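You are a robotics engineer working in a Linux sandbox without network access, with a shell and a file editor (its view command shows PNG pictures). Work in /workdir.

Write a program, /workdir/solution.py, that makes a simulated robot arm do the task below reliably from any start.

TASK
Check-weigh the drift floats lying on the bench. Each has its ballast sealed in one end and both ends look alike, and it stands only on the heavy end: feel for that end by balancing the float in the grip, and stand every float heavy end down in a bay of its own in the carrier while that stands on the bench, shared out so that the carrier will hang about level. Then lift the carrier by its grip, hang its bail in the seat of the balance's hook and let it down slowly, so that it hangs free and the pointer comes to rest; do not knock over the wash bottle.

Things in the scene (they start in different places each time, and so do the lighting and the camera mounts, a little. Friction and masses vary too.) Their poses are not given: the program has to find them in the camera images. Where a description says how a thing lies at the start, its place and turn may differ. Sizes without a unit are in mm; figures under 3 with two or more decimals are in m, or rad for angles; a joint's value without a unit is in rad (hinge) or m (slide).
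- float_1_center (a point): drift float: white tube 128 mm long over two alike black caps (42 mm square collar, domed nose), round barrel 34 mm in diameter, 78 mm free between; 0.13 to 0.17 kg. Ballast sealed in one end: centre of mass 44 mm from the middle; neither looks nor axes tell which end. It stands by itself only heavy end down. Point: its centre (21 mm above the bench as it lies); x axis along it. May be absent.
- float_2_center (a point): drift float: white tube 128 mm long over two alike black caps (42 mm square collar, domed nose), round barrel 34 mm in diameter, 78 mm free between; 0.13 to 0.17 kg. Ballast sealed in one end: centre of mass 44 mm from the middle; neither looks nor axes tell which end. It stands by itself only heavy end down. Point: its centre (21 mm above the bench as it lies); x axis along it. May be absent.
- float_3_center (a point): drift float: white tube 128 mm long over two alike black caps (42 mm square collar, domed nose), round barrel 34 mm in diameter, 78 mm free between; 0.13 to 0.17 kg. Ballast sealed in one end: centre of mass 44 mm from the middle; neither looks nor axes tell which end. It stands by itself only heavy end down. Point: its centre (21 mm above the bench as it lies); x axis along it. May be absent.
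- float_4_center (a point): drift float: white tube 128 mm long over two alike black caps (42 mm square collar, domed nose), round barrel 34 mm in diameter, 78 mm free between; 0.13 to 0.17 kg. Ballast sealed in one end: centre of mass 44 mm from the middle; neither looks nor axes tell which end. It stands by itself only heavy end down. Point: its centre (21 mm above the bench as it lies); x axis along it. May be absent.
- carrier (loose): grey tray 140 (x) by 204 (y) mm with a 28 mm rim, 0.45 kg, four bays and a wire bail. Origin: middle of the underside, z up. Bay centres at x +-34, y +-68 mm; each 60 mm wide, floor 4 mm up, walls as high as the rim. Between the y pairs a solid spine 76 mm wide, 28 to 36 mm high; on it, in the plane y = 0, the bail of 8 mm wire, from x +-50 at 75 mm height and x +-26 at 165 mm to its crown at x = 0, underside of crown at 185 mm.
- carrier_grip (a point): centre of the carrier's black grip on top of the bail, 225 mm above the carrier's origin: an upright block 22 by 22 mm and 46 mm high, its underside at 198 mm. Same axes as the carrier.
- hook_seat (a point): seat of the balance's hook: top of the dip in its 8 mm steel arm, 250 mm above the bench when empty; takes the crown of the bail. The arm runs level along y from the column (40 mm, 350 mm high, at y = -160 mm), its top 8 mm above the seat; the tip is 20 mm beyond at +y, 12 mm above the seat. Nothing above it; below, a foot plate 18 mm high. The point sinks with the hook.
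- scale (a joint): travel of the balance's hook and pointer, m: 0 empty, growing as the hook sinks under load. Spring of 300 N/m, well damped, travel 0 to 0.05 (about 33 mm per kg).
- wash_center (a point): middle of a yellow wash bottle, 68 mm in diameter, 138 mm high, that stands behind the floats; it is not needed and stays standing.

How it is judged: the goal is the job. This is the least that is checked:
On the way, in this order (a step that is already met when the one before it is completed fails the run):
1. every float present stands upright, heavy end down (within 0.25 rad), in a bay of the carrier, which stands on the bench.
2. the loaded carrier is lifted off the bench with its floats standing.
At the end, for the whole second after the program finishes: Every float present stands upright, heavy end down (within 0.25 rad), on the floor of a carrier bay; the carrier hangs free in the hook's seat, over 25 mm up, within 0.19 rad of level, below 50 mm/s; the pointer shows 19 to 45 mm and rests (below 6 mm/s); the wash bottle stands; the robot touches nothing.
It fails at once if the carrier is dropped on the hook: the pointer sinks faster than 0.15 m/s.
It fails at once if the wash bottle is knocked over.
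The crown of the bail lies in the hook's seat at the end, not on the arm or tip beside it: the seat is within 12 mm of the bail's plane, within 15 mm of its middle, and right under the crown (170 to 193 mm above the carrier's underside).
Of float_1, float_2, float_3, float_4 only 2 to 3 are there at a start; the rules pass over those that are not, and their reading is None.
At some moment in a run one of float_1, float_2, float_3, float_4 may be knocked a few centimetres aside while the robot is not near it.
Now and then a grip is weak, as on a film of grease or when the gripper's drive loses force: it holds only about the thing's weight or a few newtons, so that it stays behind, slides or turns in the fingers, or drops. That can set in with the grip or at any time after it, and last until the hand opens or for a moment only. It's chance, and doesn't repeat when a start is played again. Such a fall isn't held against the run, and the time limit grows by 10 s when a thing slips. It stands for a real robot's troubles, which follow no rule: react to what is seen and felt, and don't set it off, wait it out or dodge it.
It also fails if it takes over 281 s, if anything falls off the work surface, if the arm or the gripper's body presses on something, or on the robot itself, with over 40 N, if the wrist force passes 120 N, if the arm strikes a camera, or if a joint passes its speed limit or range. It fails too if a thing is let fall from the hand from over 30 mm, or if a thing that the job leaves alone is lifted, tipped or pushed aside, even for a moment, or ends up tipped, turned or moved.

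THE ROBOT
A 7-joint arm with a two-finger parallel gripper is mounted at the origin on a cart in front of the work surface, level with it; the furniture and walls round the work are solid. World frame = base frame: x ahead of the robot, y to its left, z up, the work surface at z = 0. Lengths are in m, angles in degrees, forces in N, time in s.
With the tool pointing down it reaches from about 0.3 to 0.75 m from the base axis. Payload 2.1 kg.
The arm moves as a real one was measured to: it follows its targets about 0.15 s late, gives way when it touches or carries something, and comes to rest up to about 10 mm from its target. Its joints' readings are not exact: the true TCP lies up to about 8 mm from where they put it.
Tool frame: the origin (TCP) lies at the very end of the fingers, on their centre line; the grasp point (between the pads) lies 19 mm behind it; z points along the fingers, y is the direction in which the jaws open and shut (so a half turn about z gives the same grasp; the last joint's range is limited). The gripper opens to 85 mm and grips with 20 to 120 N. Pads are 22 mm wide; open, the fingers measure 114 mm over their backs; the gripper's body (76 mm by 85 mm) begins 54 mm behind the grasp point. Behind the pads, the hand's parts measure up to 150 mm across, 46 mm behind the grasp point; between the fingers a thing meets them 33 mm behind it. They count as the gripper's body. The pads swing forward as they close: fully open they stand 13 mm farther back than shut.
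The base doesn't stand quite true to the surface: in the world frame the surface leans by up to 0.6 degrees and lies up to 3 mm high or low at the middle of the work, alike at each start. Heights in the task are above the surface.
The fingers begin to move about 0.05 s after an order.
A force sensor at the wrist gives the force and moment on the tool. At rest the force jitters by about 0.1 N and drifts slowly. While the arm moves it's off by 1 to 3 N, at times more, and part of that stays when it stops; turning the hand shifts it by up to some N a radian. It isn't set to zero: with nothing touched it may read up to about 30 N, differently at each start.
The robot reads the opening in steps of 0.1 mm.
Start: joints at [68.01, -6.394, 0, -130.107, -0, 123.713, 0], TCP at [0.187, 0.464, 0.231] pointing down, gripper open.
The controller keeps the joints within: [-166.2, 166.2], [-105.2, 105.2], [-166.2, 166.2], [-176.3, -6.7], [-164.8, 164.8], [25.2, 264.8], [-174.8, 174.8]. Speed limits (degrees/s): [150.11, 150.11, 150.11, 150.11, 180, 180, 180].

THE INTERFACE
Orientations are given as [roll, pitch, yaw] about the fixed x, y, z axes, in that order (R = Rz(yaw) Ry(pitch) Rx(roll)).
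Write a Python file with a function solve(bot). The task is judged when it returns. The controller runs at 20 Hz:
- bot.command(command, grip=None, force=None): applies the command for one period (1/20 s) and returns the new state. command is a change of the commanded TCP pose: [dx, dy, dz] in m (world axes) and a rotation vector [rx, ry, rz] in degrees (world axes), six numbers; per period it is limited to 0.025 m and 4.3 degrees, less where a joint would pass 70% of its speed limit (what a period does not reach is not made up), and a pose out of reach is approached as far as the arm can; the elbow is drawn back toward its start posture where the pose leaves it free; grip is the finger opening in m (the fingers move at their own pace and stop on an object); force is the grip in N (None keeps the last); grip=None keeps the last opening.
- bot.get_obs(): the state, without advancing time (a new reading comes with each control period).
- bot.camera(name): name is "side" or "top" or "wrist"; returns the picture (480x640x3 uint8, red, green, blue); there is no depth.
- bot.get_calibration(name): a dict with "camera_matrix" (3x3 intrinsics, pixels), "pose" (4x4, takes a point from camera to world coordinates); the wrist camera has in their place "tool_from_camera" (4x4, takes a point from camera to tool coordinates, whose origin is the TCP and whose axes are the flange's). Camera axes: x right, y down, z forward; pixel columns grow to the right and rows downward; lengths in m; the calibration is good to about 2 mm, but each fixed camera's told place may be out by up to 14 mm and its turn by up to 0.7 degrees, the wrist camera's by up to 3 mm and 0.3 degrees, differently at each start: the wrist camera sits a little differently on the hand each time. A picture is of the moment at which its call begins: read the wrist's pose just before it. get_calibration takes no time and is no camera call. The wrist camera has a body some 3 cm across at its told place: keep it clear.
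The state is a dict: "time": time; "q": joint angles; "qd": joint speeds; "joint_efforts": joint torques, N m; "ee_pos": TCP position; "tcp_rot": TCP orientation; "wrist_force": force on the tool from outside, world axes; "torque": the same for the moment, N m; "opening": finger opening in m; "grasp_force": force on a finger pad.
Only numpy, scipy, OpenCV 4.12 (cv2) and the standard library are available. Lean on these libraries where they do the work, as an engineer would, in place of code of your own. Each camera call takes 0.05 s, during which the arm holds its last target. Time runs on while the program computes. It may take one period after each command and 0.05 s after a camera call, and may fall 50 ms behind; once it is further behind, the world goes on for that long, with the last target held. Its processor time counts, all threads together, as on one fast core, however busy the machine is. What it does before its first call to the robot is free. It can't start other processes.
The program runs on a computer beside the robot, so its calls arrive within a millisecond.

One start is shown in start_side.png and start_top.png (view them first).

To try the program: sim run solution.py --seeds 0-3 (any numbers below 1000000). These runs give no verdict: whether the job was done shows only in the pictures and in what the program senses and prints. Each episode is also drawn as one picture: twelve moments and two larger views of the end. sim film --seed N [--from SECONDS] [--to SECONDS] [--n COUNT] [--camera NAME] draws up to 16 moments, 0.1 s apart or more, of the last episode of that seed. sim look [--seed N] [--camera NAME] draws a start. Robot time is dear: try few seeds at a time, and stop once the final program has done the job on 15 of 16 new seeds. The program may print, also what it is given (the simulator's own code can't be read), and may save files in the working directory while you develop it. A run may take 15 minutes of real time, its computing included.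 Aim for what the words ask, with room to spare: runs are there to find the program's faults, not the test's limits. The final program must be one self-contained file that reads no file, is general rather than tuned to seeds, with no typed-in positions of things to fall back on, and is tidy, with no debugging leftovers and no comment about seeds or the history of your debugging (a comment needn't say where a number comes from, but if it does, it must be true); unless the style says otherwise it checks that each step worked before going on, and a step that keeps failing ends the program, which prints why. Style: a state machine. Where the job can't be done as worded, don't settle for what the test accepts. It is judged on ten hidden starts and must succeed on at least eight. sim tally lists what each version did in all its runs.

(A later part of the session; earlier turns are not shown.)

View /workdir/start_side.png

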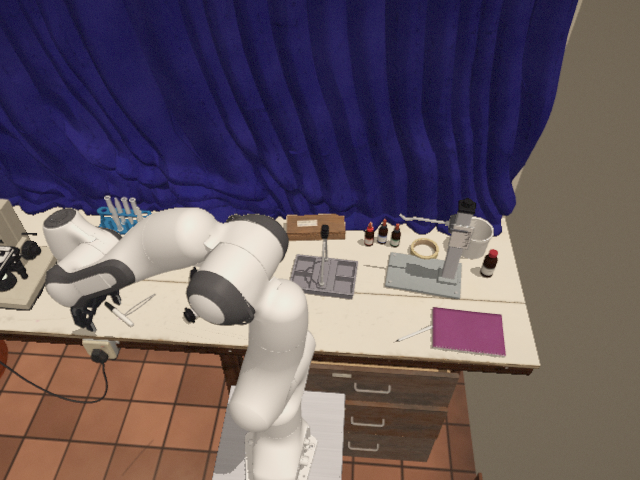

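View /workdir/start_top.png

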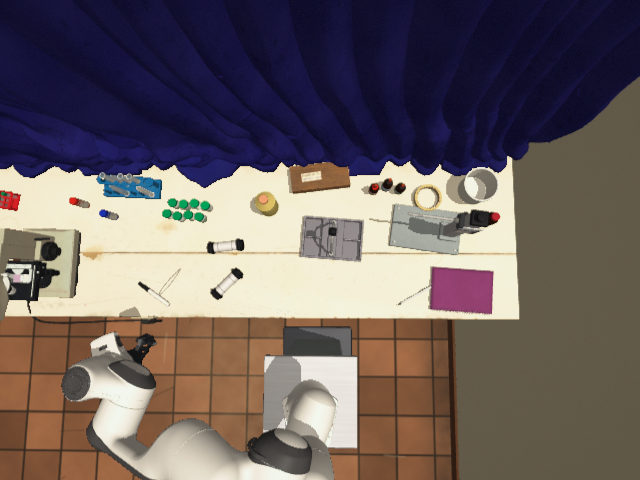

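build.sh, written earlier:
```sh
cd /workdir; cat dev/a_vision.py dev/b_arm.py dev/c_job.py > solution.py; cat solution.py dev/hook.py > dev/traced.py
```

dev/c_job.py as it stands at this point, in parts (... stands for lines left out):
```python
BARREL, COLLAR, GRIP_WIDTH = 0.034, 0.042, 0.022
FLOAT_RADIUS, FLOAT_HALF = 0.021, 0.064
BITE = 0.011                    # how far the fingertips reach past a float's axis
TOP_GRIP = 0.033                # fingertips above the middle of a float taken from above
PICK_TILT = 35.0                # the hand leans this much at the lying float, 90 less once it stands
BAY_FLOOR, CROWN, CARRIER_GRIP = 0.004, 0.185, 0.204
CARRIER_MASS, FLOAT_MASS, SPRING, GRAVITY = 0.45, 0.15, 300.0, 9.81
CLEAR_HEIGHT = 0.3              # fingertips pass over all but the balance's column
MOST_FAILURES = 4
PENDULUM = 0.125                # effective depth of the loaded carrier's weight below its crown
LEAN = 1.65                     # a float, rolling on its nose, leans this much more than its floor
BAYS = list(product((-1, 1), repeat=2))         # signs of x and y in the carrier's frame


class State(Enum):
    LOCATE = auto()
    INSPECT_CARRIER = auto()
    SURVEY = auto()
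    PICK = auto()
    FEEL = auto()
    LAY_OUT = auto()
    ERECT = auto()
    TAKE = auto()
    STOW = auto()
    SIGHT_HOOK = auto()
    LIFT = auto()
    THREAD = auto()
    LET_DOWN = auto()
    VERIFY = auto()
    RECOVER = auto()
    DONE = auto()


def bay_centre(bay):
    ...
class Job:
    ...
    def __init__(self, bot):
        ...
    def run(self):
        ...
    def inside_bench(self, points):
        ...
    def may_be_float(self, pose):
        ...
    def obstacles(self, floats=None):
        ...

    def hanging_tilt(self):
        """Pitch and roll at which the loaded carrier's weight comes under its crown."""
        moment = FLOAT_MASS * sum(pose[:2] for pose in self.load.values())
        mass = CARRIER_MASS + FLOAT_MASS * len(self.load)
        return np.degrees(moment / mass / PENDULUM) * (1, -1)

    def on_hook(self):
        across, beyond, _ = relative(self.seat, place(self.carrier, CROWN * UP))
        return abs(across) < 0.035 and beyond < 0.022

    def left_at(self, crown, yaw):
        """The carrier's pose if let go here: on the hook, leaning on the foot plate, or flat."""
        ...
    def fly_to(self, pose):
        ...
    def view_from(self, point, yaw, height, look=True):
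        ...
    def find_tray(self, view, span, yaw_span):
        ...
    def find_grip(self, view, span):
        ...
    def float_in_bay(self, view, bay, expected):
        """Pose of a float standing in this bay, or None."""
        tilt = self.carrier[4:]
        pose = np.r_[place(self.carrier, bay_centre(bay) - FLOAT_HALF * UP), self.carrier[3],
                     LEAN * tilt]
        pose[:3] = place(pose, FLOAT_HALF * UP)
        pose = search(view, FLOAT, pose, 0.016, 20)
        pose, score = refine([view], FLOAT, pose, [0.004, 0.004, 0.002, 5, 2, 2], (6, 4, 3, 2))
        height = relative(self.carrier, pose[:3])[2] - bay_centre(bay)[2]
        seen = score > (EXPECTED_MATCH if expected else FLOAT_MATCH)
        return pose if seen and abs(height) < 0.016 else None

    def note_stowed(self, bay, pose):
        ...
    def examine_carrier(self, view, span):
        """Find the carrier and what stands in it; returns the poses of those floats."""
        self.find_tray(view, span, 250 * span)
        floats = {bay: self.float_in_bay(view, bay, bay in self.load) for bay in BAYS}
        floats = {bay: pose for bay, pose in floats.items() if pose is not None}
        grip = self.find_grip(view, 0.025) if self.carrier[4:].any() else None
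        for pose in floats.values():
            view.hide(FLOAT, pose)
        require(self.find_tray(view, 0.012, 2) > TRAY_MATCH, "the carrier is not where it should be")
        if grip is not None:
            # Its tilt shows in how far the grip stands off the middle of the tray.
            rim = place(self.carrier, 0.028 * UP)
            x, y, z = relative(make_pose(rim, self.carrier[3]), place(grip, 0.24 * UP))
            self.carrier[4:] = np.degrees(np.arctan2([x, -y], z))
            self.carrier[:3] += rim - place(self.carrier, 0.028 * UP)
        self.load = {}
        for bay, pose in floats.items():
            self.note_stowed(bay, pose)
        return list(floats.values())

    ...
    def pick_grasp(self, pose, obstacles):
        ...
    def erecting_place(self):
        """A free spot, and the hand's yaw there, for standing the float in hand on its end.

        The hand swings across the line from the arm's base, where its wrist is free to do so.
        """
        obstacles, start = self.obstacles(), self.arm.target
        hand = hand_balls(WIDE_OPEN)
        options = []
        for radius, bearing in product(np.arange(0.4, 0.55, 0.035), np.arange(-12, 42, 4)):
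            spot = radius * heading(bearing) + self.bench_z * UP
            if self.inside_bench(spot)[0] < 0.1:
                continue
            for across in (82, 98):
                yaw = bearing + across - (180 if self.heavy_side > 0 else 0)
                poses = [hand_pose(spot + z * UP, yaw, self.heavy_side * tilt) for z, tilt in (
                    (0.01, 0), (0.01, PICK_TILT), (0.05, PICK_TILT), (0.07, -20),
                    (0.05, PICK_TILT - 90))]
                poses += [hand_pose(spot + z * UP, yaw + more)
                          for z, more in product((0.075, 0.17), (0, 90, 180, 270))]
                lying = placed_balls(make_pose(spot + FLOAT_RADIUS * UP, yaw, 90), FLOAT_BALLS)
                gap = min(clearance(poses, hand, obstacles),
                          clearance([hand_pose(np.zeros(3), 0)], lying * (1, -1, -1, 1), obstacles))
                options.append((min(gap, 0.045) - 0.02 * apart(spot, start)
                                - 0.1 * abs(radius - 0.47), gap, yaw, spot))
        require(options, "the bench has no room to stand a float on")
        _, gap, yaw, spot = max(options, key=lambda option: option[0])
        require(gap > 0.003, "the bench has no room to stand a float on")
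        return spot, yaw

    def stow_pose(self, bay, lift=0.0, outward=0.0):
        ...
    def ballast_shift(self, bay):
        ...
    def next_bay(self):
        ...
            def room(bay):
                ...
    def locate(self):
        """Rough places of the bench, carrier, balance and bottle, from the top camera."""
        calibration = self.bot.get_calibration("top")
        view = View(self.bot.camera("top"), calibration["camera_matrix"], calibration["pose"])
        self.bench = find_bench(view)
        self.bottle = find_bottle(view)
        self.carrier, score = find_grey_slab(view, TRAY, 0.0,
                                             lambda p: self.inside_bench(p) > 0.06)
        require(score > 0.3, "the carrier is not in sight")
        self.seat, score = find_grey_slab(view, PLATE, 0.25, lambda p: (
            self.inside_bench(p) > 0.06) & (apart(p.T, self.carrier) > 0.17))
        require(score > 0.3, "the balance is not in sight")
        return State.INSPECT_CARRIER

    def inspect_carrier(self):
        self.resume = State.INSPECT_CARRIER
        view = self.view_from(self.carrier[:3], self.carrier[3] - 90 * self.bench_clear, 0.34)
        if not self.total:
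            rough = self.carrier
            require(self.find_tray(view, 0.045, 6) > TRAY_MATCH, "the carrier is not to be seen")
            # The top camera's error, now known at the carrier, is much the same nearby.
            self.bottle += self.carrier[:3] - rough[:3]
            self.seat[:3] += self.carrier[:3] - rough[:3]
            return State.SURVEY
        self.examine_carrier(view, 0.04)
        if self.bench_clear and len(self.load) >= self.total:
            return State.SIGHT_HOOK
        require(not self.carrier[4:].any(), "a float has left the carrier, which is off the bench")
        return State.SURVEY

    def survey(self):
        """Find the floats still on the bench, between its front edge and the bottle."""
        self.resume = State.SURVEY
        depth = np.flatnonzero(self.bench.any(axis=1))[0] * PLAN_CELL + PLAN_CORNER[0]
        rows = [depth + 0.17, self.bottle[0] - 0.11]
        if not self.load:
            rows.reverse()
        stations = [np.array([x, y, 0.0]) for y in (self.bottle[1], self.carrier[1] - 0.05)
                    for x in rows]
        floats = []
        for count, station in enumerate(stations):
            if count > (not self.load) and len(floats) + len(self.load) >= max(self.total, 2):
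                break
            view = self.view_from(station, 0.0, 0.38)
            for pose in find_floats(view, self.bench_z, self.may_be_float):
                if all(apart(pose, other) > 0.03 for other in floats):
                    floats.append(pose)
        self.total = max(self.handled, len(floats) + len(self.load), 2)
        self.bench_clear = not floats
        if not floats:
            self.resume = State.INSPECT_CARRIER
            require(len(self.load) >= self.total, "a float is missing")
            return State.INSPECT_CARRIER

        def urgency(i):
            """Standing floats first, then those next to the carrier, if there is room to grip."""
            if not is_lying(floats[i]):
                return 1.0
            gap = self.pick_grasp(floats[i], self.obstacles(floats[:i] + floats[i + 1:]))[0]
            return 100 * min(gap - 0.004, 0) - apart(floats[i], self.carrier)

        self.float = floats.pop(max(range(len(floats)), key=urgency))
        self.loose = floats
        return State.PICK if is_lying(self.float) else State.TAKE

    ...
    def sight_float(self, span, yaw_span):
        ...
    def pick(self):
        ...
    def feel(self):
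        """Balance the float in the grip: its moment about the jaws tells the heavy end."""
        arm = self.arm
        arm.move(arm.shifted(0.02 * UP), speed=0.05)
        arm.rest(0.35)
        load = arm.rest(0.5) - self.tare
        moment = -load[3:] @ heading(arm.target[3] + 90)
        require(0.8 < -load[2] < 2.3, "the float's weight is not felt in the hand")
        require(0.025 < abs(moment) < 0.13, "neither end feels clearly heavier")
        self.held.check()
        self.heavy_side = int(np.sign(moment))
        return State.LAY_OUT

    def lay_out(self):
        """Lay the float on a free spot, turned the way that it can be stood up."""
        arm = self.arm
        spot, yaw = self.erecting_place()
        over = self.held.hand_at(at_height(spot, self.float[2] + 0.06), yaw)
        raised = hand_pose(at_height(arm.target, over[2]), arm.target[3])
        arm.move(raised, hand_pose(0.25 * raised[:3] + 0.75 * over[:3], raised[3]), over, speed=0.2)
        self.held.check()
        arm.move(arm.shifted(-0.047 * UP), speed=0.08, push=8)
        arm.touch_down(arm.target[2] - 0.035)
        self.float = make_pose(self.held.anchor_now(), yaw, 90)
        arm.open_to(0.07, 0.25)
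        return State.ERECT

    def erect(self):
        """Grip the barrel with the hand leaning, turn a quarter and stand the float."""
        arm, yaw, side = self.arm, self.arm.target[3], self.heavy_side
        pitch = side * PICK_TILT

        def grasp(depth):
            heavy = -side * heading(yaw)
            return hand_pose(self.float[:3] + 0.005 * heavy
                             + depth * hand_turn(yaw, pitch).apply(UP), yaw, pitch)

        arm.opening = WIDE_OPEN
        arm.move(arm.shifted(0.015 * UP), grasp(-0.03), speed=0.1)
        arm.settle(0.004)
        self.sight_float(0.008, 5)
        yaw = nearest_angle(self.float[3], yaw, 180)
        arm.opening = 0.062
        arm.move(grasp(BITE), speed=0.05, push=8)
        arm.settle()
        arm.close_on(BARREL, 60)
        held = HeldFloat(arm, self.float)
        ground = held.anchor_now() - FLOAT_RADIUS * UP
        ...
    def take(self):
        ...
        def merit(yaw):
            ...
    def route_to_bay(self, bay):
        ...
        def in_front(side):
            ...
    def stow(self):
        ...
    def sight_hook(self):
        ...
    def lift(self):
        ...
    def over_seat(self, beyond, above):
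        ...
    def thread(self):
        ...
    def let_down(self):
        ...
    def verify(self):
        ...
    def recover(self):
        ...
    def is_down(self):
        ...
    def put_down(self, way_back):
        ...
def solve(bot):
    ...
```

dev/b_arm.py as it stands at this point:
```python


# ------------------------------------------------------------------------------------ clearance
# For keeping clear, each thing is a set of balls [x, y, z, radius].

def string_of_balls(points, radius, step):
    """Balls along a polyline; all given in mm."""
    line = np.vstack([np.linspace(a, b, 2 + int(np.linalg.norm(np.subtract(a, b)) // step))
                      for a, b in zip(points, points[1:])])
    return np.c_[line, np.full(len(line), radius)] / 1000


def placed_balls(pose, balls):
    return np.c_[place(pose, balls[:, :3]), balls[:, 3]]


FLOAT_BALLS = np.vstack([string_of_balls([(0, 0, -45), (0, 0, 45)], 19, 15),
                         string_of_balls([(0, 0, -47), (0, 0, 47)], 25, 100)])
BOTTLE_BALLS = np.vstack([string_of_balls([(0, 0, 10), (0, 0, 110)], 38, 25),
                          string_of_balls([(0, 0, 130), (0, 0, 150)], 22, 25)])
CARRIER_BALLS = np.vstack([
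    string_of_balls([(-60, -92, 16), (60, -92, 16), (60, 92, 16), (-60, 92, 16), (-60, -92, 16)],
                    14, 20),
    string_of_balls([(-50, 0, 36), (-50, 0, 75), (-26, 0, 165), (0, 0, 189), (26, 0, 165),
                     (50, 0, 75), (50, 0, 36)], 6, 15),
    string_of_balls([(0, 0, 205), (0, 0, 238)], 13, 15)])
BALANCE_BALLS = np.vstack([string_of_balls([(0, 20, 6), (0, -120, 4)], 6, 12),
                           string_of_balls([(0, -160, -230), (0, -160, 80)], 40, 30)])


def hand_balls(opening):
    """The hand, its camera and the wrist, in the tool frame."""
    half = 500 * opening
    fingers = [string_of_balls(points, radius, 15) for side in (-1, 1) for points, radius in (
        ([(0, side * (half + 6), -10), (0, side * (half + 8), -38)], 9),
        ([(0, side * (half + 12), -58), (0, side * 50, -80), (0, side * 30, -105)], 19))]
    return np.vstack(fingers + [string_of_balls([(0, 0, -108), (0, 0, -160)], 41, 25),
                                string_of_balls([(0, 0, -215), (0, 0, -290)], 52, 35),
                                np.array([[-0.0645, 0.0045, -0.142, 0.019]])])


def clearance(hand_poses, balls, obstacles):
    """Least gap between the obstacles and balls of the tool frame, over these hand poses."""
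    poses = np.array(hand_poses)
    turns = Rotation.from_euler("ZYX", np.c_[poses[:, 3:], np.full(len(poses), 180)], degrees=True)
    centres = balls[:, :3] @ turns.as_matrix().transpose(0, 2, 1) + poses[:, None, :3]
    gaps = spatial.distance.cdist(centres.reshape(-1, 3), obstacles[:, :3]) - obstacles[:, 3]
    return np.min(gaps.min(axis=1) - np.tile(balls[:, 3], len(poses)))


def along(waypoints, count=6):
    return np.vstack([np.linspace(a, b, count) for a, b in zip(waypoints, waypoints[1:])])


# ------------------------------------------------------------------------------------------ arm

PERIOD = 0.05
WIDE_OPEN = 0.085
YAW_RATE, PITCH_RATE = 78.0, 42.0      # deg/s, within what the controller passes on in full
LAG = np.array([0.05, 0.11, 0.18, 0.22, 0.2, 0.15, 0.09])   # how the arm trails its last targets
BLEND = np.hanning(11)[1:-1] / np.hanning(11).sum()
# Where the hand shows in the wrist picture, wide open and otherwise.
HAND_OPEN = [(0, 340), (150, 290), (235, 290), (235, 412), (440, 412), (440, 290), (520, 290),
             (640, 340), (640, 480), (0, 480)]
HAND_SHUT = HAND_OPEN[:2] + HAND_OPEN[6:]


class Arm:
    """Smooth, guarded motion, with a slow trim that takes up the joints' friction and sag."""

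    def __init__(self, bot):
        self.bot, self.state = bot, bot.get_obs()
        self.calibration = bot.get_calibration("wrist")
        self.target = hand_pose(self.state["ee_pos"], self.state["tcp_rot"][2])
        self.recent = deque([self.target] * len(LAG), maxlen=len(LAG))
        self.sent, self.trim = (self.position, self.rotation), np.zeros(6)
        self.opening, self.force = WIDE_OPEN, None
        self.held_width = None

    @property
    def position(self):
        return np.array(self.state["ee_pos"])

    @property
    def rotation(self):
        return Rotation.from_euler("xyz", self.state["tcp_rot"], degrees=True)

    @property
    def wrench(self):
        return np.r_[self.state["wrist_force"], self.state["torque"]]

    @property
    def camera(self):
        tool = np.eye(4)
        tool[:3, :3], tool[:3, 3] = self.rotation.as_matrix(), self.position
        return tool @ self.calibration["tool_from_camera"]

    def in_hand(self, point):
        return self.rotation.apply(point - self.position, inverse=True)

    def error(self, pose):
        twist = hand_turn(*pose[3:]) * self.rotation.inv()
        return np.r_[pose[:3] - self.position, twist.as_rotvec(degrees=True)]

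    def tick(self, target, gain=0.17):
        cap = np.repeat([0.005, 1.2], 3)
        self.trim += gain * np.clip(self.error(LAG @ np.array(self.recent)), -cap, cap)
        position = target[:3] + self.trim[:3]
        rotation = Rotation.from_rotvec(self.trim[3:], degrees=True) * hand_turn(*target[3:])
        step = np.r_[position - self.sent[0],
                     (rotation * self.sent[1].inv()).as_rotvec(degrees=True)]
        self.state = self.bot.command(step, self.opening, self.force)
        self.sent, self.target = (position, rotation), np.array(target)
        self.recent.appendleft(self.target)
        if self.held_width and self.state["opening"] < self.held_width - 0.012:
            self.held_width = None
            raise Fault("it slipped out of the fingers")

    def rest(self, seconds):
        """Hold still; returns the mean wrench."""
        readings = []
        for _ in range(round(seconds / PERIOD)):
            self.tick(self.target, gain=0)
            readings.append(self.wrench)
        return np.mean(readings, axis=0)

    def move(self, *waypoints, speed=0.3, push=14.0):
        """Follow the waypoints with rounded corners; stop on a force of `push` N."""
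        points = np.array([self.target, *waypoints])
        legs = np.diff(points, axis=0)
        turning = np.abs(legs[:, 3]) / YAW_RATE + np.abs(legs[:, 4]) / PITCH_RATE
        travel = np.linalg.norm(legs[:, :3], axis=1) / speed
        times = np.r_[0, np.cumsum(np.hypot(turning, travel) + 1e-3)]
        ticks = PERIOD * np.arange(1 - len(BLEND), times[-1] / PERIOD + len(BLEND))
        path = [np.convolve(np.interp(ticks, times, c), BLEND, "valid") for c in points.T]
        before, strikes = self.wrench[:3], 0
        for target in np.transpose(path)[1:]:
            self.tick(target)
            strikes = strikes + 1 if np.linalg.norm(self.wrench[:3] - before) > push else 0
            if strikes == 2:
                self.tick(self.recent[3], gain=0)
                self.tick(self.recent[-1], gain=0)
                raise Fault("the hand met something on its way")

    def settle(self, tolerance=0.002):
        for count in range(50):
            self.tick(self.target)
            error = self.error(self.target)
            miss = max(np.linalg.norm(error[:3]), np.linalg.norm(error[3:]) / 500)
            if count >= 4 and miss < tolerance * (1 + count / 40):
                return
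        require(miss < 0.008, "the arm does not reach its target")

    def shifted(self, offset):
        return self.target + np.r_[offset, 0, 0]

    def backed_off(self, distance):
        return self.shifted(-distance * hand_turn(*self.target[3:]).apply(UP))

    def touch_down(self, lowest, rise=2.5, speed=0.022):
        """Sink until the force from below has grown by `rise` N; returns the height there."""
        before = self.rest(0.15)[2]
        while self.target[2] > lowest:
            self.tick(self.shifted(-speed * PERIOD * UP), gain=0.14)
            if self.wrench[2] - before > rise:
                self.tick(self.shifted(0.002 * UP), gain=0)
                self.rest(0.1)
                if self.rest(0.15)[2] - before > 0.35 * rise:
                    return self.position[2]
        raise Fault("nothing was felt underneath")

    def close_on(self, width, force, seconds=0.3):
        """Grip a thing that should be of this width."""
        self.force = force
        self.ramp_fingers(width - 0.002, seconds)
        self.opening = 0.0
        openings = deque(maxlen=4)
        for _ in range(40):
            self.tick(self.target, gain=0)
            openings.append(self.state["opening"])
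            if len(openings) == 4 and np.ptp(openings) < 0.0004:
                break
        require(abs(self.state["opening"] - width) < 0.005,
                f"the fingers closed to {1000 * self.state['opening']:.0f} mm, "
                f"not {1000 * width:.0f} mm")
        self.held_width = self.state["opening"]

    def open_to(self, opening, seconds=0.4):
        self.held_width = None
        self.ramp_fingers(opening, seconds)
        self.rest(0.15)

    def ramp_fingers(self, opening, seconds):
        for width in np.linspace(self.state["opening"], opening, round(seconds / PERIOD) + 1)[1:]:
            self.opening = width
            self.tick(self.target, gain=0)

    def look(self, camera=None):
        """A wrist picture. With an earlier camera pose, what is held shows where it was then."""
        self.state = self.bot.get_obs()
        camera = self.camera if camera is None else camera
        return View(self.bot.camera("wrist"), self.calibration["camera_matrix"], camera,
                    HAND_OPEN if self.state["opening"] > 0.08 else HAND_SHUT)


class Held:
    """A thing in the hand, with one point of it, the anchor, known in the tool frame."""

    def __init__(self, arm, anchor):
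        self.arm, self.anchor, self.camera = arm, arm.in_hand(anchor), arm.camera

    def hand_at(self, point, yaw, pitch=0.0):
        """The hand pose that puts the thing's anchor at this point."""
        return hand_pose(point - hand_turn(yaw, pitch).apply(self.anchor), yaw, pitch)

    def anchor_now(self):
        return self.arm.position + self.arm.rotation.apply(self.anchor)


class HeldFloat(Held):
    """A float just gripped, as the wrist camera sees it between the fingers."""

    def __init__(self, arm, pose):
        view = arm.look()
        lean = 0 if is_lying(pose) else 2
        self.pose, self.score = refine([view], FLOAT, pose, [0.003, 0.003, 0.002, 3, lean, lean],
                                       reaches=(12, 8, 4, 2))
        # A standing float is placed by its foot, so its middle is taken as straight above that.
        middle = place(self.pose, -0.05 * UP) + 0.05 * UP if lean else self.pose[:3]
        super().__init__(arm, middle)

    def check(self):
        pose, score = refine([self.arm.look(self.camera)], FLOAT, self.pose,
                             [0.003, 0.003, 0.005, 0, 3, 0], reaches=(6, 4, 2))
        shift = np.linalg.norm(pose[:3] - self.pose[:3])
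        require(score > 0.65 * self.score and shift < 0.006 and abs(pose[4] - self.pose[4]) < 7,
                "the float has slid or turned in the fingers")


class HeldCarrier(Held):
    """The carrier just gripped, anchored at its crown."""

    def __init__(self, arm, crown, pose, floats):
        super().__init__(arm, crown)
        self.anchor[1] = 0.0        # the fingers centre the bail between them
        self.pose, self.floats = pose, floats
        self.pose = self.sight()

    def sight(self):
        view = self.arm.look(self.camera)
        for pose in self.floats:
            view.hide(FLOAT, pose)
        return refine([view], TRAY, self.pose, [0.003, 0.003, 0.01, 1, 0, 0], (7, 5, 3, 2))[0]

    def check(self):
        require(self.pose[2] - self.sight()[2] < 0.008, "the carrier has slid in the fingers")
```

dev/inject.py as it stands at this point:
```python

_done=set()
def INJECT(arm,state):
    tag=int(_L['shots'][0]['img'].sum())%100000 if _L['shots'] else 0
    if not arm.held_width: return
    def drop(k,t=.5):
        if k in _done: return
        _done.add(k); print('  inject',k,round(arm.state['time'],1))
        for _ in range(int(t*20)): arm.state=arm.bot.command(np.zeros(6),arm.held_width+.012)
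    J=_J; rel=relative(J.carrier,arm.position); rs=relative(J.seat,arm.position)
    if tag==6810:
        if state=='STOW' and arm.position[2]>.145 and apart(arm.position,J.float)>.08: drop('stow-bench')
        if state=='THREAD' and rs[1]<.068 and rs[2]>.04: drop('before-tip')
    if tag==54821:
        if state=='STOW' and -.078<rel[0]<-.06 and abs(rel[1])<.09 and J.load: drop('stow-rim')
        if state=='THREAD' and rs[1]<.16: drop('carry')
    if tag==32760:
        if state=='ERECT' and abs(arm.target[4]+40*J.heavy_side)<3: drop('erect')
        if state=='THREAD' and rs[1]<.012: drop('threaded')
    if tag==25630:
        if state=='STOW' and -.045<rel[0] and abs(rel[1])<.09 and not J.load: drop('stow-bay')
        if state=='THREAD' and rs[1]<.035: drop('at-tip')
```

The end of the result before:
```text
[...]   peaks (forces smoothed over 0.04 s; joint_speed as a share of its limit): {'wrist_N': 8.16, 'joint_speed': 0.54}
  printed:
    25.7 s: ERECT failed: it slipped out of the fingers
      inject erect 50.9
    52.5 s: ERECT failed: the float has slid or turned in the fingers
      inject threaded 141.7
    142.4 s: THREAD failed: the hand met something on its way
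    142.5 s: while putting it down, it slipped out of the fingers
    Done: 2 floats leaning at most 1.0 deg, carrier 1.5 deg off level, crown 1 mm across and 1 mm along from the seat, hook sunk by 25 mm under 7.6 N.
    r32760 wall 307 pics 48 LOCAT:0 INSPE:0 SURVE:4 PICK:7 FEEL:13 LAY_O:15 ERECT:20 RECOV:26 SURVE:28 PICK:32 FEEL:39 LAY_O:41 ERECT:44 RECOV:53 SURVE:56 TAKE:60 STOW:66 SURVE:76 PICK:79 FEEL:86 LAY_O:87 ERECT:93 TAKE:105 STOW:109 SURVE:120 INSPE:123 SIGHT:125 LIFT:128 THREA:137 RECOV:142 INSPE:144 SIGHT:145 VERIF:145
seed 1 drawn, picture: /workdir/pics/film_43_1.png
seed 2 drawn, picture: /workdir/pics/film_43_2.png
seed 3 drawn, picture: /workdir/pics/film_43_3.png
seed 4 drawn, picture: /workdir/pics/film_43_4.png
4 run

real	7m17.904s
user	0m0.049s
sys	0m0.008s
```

```bash
cd /workdir; python3 dev/show.py r25630 f 154 159; cp dev/m.png dev/a.png; python3 dev/show.py r06810 f 124 129; python3 -c "
import cv2,numpy as np
cv2.imwrite('dev/m.png',np.vstack([cv2.imread('dev/a.png'),cv2.imread('dev/m.png')]))"; sim film --seed 2 --from 124.4 --to 126 --n 8 --camera wrist
```

View /workdir/dev/m.png

View /workdir/pics/film_43_1.png

View /workdir/pics/film_43_2.png

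```text
45 154.5 THREAD sight [ 0.6159 -0.1023  0.0064 18.8351  0.      0.    ] d [-0.1  0.6 -0.4 -0.2  0.   0. ] 0.3
46 158.8 INSPECT_CARRIER find_tray [  0.5875  -0.3044   0.0203  -3.6223   0.     -10.9559] d [-0.2 -0.5  0.  -0.2  0.   0. ] 0.43
46 158.8 INSPECT_CARRIER float_in_bay [  0.5479  -0.36     0.098   -0.4731   0.6291 -19.7175] d [ 0.2 -0.1 -0.   3.1  0.6 -1.6] 0.37
46 158.8 INSPECT_CARRIER float_in_bay [  0.5685  -0.2135   0.0722  -2.064    0.4837 -19.3968] d [ 1.3 -0.5  0.  -0.9  0.5 -1.3] 0.12
46 158.8 INSPECT_CARRIER float_in_bay [  0.6162  -0.361    0.098   -4.0667   0.1386 -19.8469] d [-0.4  1.2  0.  -0.5  0.1 -1.8] 0.3
46 158.8 INSPECT_CARRIER float_in_bay [  0.6151  -0.2327   0.0875  -5.3945   0.7092 -12.1683] d [-1.7  0.8 15.3 -1.7  0.7  5.9] 0.43
46 158.8 INSPECT_CARRIER find_grip [  0.6034  -0.2814   0.0203  -3.6223   0.     -10.9559] d [ 0.2 -0.6  0.   0.   0.   0. ] 0.36
46 158.8 INSPECT_CARRIER find_tray [  0.5876  -0.3016   0.0203  -3.7843   0.     -10.9559] d [ 0.2 -0.6  0.  -0.2  0.   0. ] 0.46
39 127.7 INSPECT_CARRIER find_tray [ 0.5531 -0.2318  0.0134  3.5902  0.     -7.5684] d [1.  0.3 0.  0.5 0.  0. ] 0.54
39 127.7 INSPECT_CARRIER float_in_bay [  0.5215  -0.2857   0.0888   3.2759  -0.0259 -12.5165] d [-0.1  0.2  0.  -0.3 -0.  -0. ] 0.3
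39 127.7 INSPECT_CARRIER float_in_bay [  0.4989  -0.1377   0.0709   1.7063  -2.4985 -12.3607] d [-2.1 -0.5  0.1  0.5 -2.5  0.1] 0.21
39 127.7 INSPECT_CARRIER float_in_bay [  0.5896  -0.2774   0.0885   2.6236   2.0636 -10.2772] d [-0.8  2.2 -0.3  1.4  2.1  2.2] 0.69
39 127.7 INSPECT_CARRIER float_in_bay [  0.5876  -0.1682   0.0708  27.2823  -2.4986 -12.5842] d [-0.4 -2.1 -0.1 -0.3 -2.5 -0.1] 0.2
39 127.7 INSPECT_CARRIER find_grip [ 0.5506 -0.229   0.0134  3.5902  0.     -7.5684] d [-0.3 -0.6  0.   0.   0.   0. ] 0.65
39 127.7 INSPECT_CARRIER find_tray [ 0.5515 -0.232   0.0134  2.985   0.     -7.5684] d [-0.5 -0.2  0.   0.2  0.   0. ] 0.6
40 128.9 INSPECT_CARRIER find_tray [ 0.5512 -0.2318  0.0134  3.0675 -0.3092 -8.3656] d [-0.5  0.5  0.   0.1  0.   0. ] 0.54
40 128.9 INSPECT_CARRIER float_in_bay [  0.5224  -0.2935   0.0893   3.3697  -0.5937 -13.7466] d [ 0.2  0.3  0.   0.3 -0.1  0.1] 0.31
40 128.9 INSPECT_CARRIER float_in_bay [  0.4948  -0.1494   0.0693 -12.6943   1.9316  -9.7786] d [-1.3 -1.8 -0.2  6.   2.4  4. ] 0.19
40 128.9 INSPECT_CARRIER float_in_bay [  0.5897  -0.2774   0.0891   2.8224   2.03   -10.3387] d [-2.4  3.  -0.4 -0.2  2.5  3.5] 0.7
40 128.9 INSPECT_CARRIER float_in_bay [  0.5853  -0.1677   0.0699  26.6672  -0.7366 -13.2314] d [-0.9 -2.5  0.1 -0.6 -0.2  0.6] 0.2
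40 128.9 INSPECT_CARRIER find_grip [ 0.5517 -0.2317  0.0134  3.0675 -0.3092 -8.3656] d [-0.6  0.1  0.   0.   0.   0. ] 0.71
40 128.9 INSPECT_CARRIER find_tray [ 0.5512 -0.2318  0.0134  3.0532 -0.3092 -8.3656] d [-1.1 -0.   0.  -0.   0.   0. ] 0.57
picture: /workdir/pics/part_0_2.png
```

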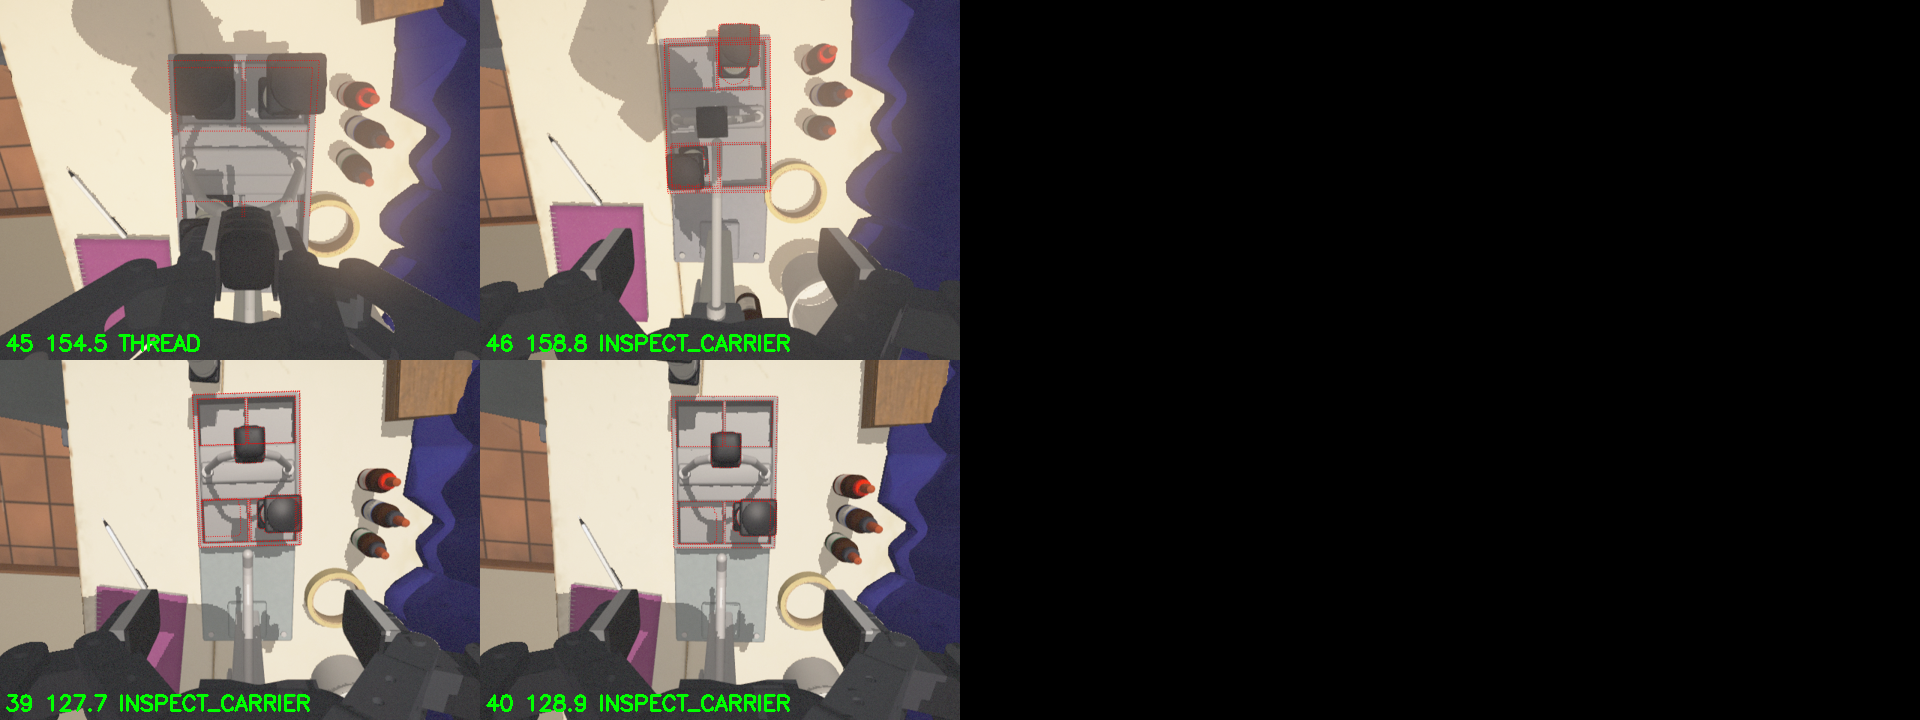

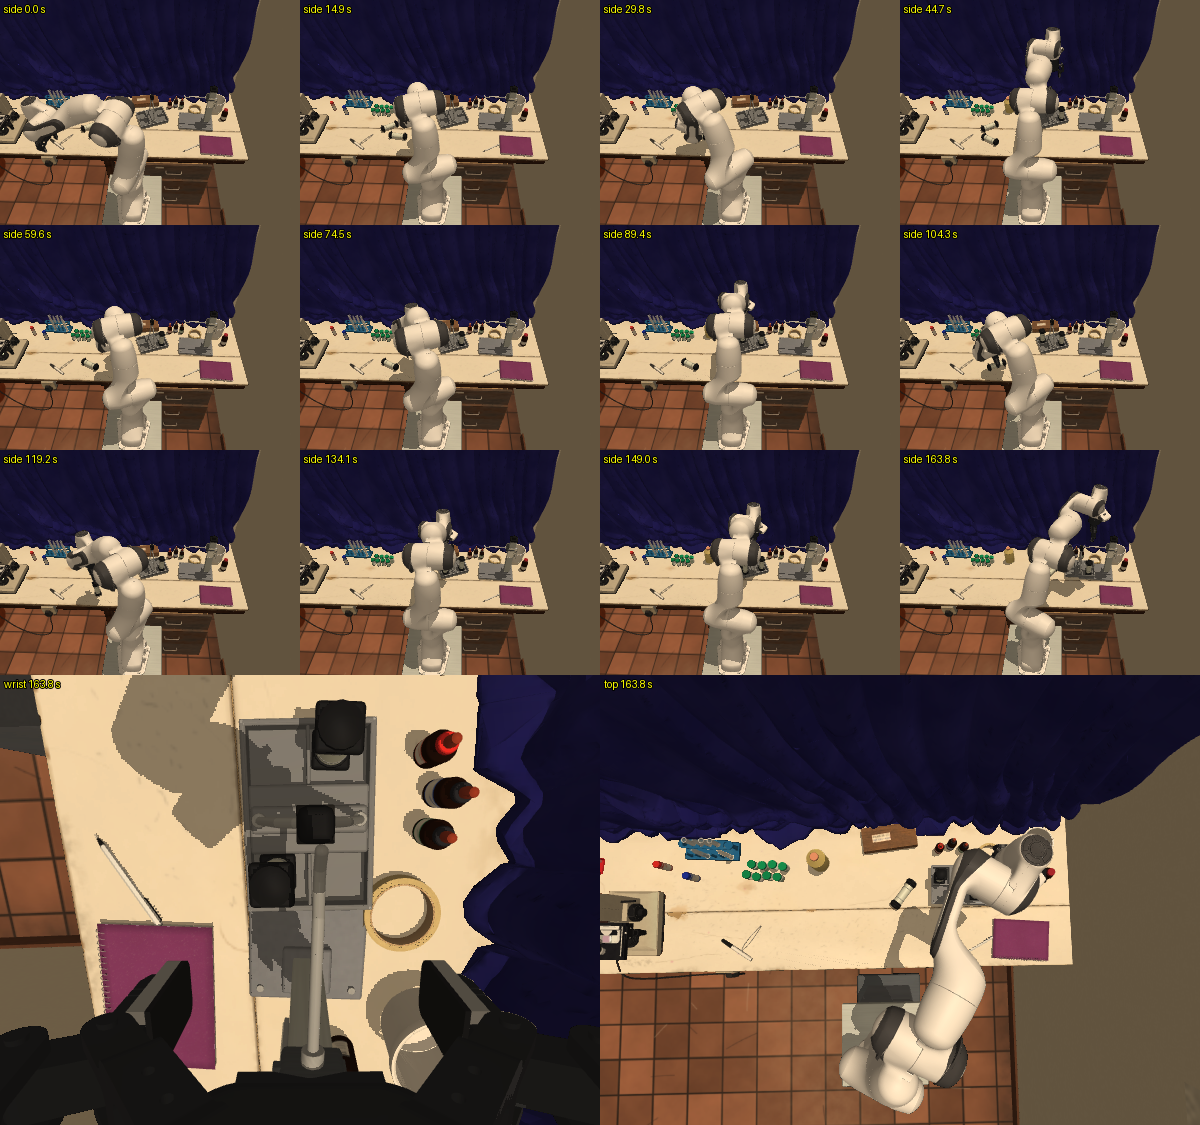

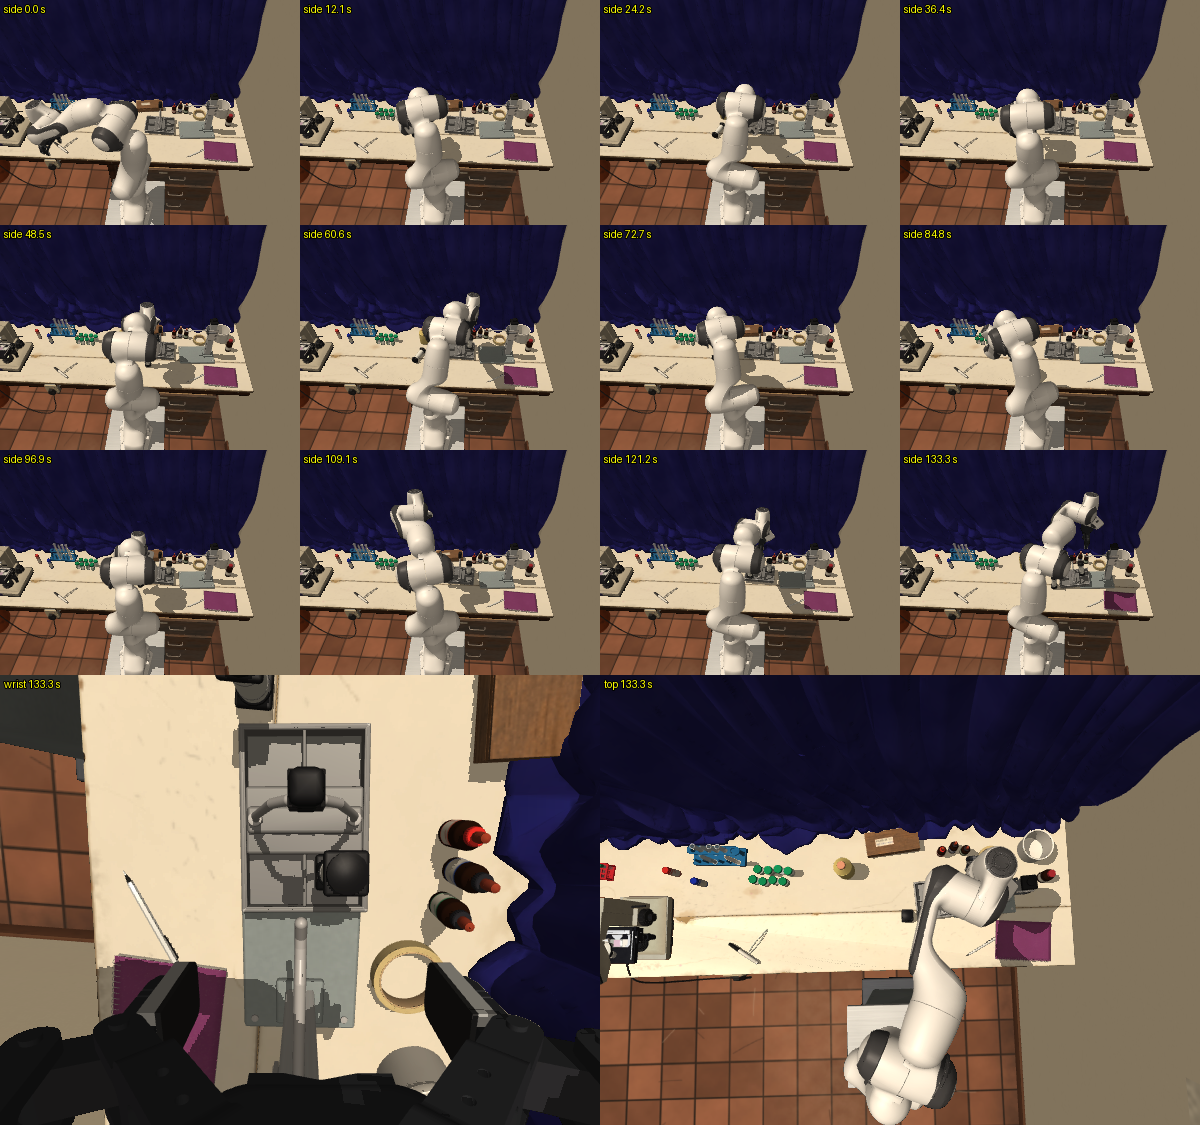

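```bash
cd /workdir; cat > dev/t8.py <<'E'
exec(open('dev/show.py').read())
Tc=np.array([[ 0.0005,  0.9655,  0.2605, -0.0645],[-1.    ,  0.0005, -0.    ,  0.0045],[-0.0001, -0.2605,  0.9655, -0.1423],[0,0,0,1]])
for tag in sys.argv[1:]:
    L=load(tag); print(tag); T=np.array([x[1]['time'] for x in L['log']])
    for f in L['fits']:
        if f[5]=='__init__':
            s=L['shots'][f[0][0]]; p=Tc@np.linalg.inv(s['P'])@np.r_[f[3][:3],1]; i=np.searchsorted(T,s['t'])
            print(' ',s['state'],round(s['t'],1),(p[:3]*1e3).round(1),round(f[4],2),[int(x[1]['grasp_force']) for x in L['log'][i:i+40:4]])
E
python3 dev/t8.py r54821 r32760
python3 - <<'E'
exec(open('dev/ed.py').read())
edit('dev/c_job.py',
("    THREAD = auto()\n","    SET_BACK = auto()\n    THREAD = auto()\n"),
('''        tilt = self.carrier[4:]
        pose = np.r_[place(self.carrier, bay_centre(bay) - FLOAT_HALF * UP), self.carrier[3],
                     LEAN * tilt]
''','''        # Rolling on its nose, a float leans more than the floor does, until a wall stops it.
        lean = self.carrier[4:] + np.clip(0.65 * self.carrier[4:], -4, 4)
        pose = np.r_[place(self.carrier, bay_centre(bay) - FLOAT_HALF * UP), self.carrier[3], lean]
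'''),
("LEAN = 1.65                     # a float, rolling on its nose, leans this much more than its floor\n",""),
('''        require(not self.carrier[4:].any(), "a float has left the carrier, which is off the bench")
''',''),
('''        grip = self.find_grip(view, 0.025) if self.carrier[4:].any() else None''','''        grip = self.find_grip(view, 0.025) if self.off_bench() else None'''),
('''    def on_hook(self):''','''    def off_bench(self):
        """The carrier is taken as level wherever it stands on the bench, and nowhere else."""
        return self.carrier[4:].any()

    def on_hook(self):'''),
('''            return State.INSPECT_CARRIER

        def urgency''','''            return State.INSPECT_CARRIER
        if self.off_bench():
            self.loose = floats
            return State.LIFT

        def urgency'''),
('''        self.held.check()
        return State.THREAD
''','''        self.held.check()
        return State.THREAD if self.bench_clear else State.SET_BACK

    def set_back(self):
        """Stand the carrier on the open bench again, to replace a float that fell out of it."""
        arm, yaw = self.arm, self.seat[3]
        if self.on_hook():
            arm.move(self.over_seat(0, 0.027), self.over_seat(0.062, 0.027), speed=0.05, push=5.5)
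        start = make_pose(at_height(place(self.seat, [0, 0.08, 0]), self.bench_z + 0.04), yaw)
        others = np.vstack([placed_balls(make_pose(self.bottle), BOTTLE_BALLS)]
                           + [placed_balls(pose, FLOAT_BALLS) for pose in self.loose])

        def room(pose):
            way = along([start, np.r_[pose[:2], start[2:]], pose], 5)
            gap = min(gap_between(placed_balls(step, CARRIER_BALLS), others) for step in way[2:])
            return min(gap, 0.05) - 0.05 * apart(pose, start)

        goal = max((make_pose(at_height(place(self.seat, [x, y, 0]), self.bench_z), yaw)
                    for x, y in product(np.arange(-0.12, 0.03, 0.03), np.arange(0.15, 0.3, 0.025))),
                   key=room)
        arm.move(*[self.held.hand_at(at_height(pose, start[2] + CROWN), yaw - 90)
                   for pose in (start, goal)], speed=0.08, push=5.5)
        self.way_back = []
        self.put_down([])
        self.carrier, self.held = goal, None
        arm.open_to(0.06, 0.8)
        arm.move(arm.shifted(0.07 * UP), speed=0.1)
        return State.INSPECT_CARRIER
'''),
('''                gap = min(clearance(poses, hand, obstacles),
                          clearance([hand_pose(np.zeros(3), 0)], lying * (1, -1, -1, 1), obstacles))''','''                gap = min(clearance(poses, hand, obstacles), gap_between(lying, obstacles))'''),
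)
edit('dev/b_arm.py',
('''def clearance(''','''def gap_between(balls, others):
    gaps = spatial.distance.cdist(balls[:, :3], others[:, :3]) - others[:, 3]
    return np.min(gaps.min(axis=1) - balls[:, 3])


def clearance('''),
('''    gaps = spatial.distance.cdist(centres''','''def along''','''    return gap_between(np.c_[centres.reshape(-1, 3), np.tile(balls[:, 3], len(poses))], obstacles)


'''))
edit('dev/inject.py',
("rs[1]<.16: drop('carry')","rs[1]<.095: drop('low-plate')"),
("if state=='THREAD' and rs[1]<.012: drop('threaded')","if state=='LET_DOWN' and rs[2]<.012: drop('let-down')"),
("if state=='ERECT' and abs(arm.target[4]+40*J.heavy_side)<3: drop('erect')","if state=='LAY_OUT' and arm.position[2]>.065: drop('lay')\n        if state=='STOW' and -.075<rel[0]<-.06 and abs(rel[1])<.09 and not J.load: drop('stow-rim')"),
("        if state=='STOW' and -.045<rel[0] and abs(rel[1])<.09 and not J.load: drop('stow-bay')\n",""),
)
E
sh dev/build.sh;cat dev/traced.py dev/inject.py > dev/injected.py; time sim run dev/injected.py --seeds 1-4
```

```text
r54821
  PICK 13.9 [-2.7  0.2 -8.6] 0.49 [49, 39, 38, 37, 35, 30, 30, 0, 0, 0]
  PICK 27.8 [-2.8  0.3 -8.4] 0.49 [49, 3, 3, 3, 1, 3, 0, 0, 0, 0]
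  PICK 41.5 [-1.1  0.1 -9.9] 0.44 [49, 49, 49, 49, 49, 49, 49, 49, 49, 49]
  ERECT 54.3 [  2.9   0.5 -12.7] 0.68 [59, 59, 59, 59, 59, 59, 59, 59, 59, 59]
  TAKE 65.6 [-1.8  0.1 33.3] 0.74 [50, 50, 50, 50, 50, 50, 50, 50, 50, 50]
  PICK 86.1 [-3.3  0.3 -8.8] 0.48 [49, 49, 49, 49, 49, 49, 49, 49, 49, 49]
  ERECT 97.5 [ -2.6   2.4 -10.3] 0.51 [59, 59, 59, 59, 59, 59, 59, 59, 59, 59]
  TAKE 109.0 [ 1.1  0.1 33.3] 0.74 [50, 50, 50, 50, 50, 50, 50, 50, 50, 50]
r32760
  PICK 13.2 [-2.1  0.3 -8.5] 0.53 [49, 49, 49, 49, 49, 49, 49, 49, 49, 49]
  ERECT 24.7 [ -2.6   0.1 -12.1] 0.63 [60, 31, 31, 29, 23, 0, 0, 0, 0, 0]
  PICK 39.1 [  1.4   0.  -11.5] 0.5 [49, 49, 49, 49, 49, 49, 49, 49, 49, 49]
  ERECT 48.5 [ -2.6   1.6 -11.5] 0.55 [59, 59, 59, 59, 59, 59, 59, 59, 59, 59]
  TAKE 65.8 [ 0.4  0.1 32.9] 0.72 [50, 50, 50, 50, 50, 50, 50, 50, 50, 50]
  PICK 85.5 [-0.7  0.3 -9.3] 0.5 [49, 49, 49, 49, 49, 49, 49, 49, 49, 49]
  ERECT 97.0 [  2.4   0.8 -13.2] 0.63 [59, 59, 59, 59, 59, 59, 59, 59, 59, 59]
  TAKE 108.5 [-1.4  0.2 33. ] 0.7 [50, 50, 50, 50, 50, 50, 50, 50, 50, 50]
seed 1: stopped at 301.01 s: out of time (301.01 s, 9.54 s of it while the program computed)
  peaks (forces smoothed over 0.04 s; joint_speed as a share of its limit): {'wrist_N': 9.96, 'joint_speed': 0.71}
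  printed:
    Traceback (most recent call last):
      File "/workdir/dev/injected.py", line 1402, in solve
        try: _J.run()
             ~~~~~~^^
      File "/workdir/dev/injected.py", line 743, in run
        state = getattr(self, state.name.lower())()
      File "/workdir/dev/injected.py", line 1396, in g
        _cur[0]=n; t=self.arm.state['time']; _L['txt'].append((n,t)); return f(self)
                                                                             ~^^^^^^
      File "/workdir/dev/injected.py", line 974, in survey
        view = self.view_from(station, 0.0, 0.38)
      File "/workdir/dev/injected.py", line 807, in view_from
        self.fly_to(hand_pose(at_height(point, height) + 0.035 * heading(yaw), yaw))
        ~~~~~~~~~~~^^^^^^^^^^^^^^^^^^^^^^^^^^^^^^^^^^^^^^^^^^^^^^^^^^^^^^^^^^^^^^^^^
      File "/workdir/dev/injected.py", line 802, in fly_to
        arm.move(start, end, pose)
        ~~~~~~~~^^^^^^^^^^^^^^^^^^
      File "/workdir/dev/injected.py", line 559, in move
        self.tick(target)
        ~~~~~~~~~^^^^^^^^
      File "/workdir/dev/injected.py", line 1388, in _tick
        _tk(s,target,gain)
        ~~~^^^^^^^^^^^^^^^
      File "/workdir/dev/injected.py", line 533, in tick
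        self.state = self.bot.command(step, self.opening, self.force)
                     ~~~~~~~~~~~~~~~~^^^^^^^^^^^^^^^^^^^^^^^^^^^^^^^^
    Over: ended
    
    During handling of the above exception, another exception occurred:
    
    Traceback (most recent call last):
      File "/workdir/dev/injected.py", line 1406, in solve
        _pk.dump(_L,open(f'/workdir/dev/runs/{tag}.pk','wb'))
        ~~~~~~~~^^^^^^^^^^^^^^^^^^^^^^^^^^^^^^^^^^^^^^^^^^^^^
    OSError: [Errno 27] File too large
      inject at-tip 162.8
    163.5 s: THREAD failed: the hand met something on its way
    163.6 s: while putting it down, it slipped out of the fingers
    183.8 s: LIFT failed: the carrier's weight is not felt in the hand
    207.0 s: LIFT failed: the carrier's weight is not felt in the hand
    279.2 s: STOW failed: the bay is not to be seen under the float
    293.6 s: INSPECT_CARRIER failed: the carrier is not where it should be
seed 2: ran (154.02 s, 4.77 s of it while the program computed)
  peaks (forces smoothed over 0.04 s; joint_speed as a share of its limit): {'wrist_N': 8.37, 'joint_speed': 0.52}
  printed:
      inject stow-bench 38.3
    39.0 s: STOW failed: it slipped out of the fingers
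      inject before-tip 124.5
    125.2 s: THREAD failed: the hand met something on its way
    125.2 s: while putting it down, it slipped out of the fingers
    Done: 2 floats leaning at most 3.5 deg, carrier 2.4 deg off level, crown -1 mm across and 0 mm along from the seat, hook sunk by 24 mm under 7.6 N.
    r06810 wall 270 pics 48 LOCAT:0 INSPE:0 SURVE:4 PICK:8 FEEL:14 LAY_O:16 ERECT:20 TAKE:33 STOW:37 RECOV:39 INSPE:41 SURVE:42 TAKE:46 STOW:51 SURVE:62 PICK:65 FEEL:71 LAY_O:73 ERECT:78 TAKE:91 STOW:94 SURVE:106 INSPE:108 SIGHT:111 LIFT:114 THREA:122 RECOV:125 INSPE:127 SIGHT:128 LIFT:128 THREA:135 LET_D:139 VERIF:148
seed 3: ran (136.28 s, 3.23 s of it while the program computed)
  peaks (forces smoothed over 0.04 s; joint_speed as a share of its limit): {'wrist_N': 8.14, 'joint_speed': 0.51}
  printed:
      inject stow-rim 83.2
    83.9 s: STOW failed: it slipped out of the fingers
      inject low-plate 106.1
    106.8 s: THREAD failed: the hand met something on its way
    106.8 s: while putting it down, it slipped out of the fingers
    Done: 2 floats leaning at most 10.2 deg, carrier 6.4 deg off level, crown 1 mm across and -1 mm along from the seat, hook sunk by 26 mm under 7.5 N.
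    r54821 wall 227 pics 42 LOCAT:0 INSPE:0 SURVE:4 PICK:7 FEEL:14 LAY_O:15 ERECT:22 TAKE:34 STOW:38 SURVE:49 PICK:52 FEEL:58 LAY_O:60 ERECT:65 TAKE:77 STOW:81 RECOV:84 INSPE:85 SURVE:88 INSPE:90 SIGHT:92 LIFT:95 THREA:103 RECOV:107 INSPE:108 SIGHT:109 LIFT:109 THREA:117 LET_D:121 VERIF:130
seed 4: ran (135.19 s, 3.69 s of it while the program computed)
  peaks (forces smoothed over 0.04 s; joint_speed as a share of its limit): {'wrist_N': 8.17, 'joint_speed': 0.59}
  printed:
      inject lay 15.8
    16.5 s: LAY_OUT failed: it slipped out of the fingers
      inject stow-rim 53.6
    54.4 s: STOW failed: it slipped out of the fingers
      inject let-down 126.7
    Done: 2 floats leaning at most 0.8 deg, carrier 1.2 deg off level, crown 0 mm across and -1 mm along from the seat, hook sunk by 25 mm under 7.5 N.
    r32760 wall 232 pics 41 LOCAT:0 INSPE:0 SURVE:4 PICK:7 FEEL:13 LAY_O:15 RECOV:17 SURVE:19 PICK:22 FEEL:28 LAY_O:30 ERECT:34 TAKE:47 STOW:51 RECOV:54 INSPE:56 SURVE:58 PICK:60 FEEL:67 LAY_O:69 ERECT:74 TAKE:86 STOW:90 SURVE:102 INSPE:104 SIGHT:107 LIFT:110 THREA:118 LET_D:123 VERIF:131
seed 1 drawn, picture: /workdir/pics/film_47_1.png
seed 2 drawn, picture: /workdir/pics/film_47_2.png
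seed 3 drawn, picture: /workdir/pics/film_47_3.png
seed 4 drawn, picture: /workdir/pics/film_47_4.png
4 run

real	9m6.861s
user	0m0.025s
sys	0m0.013s
```

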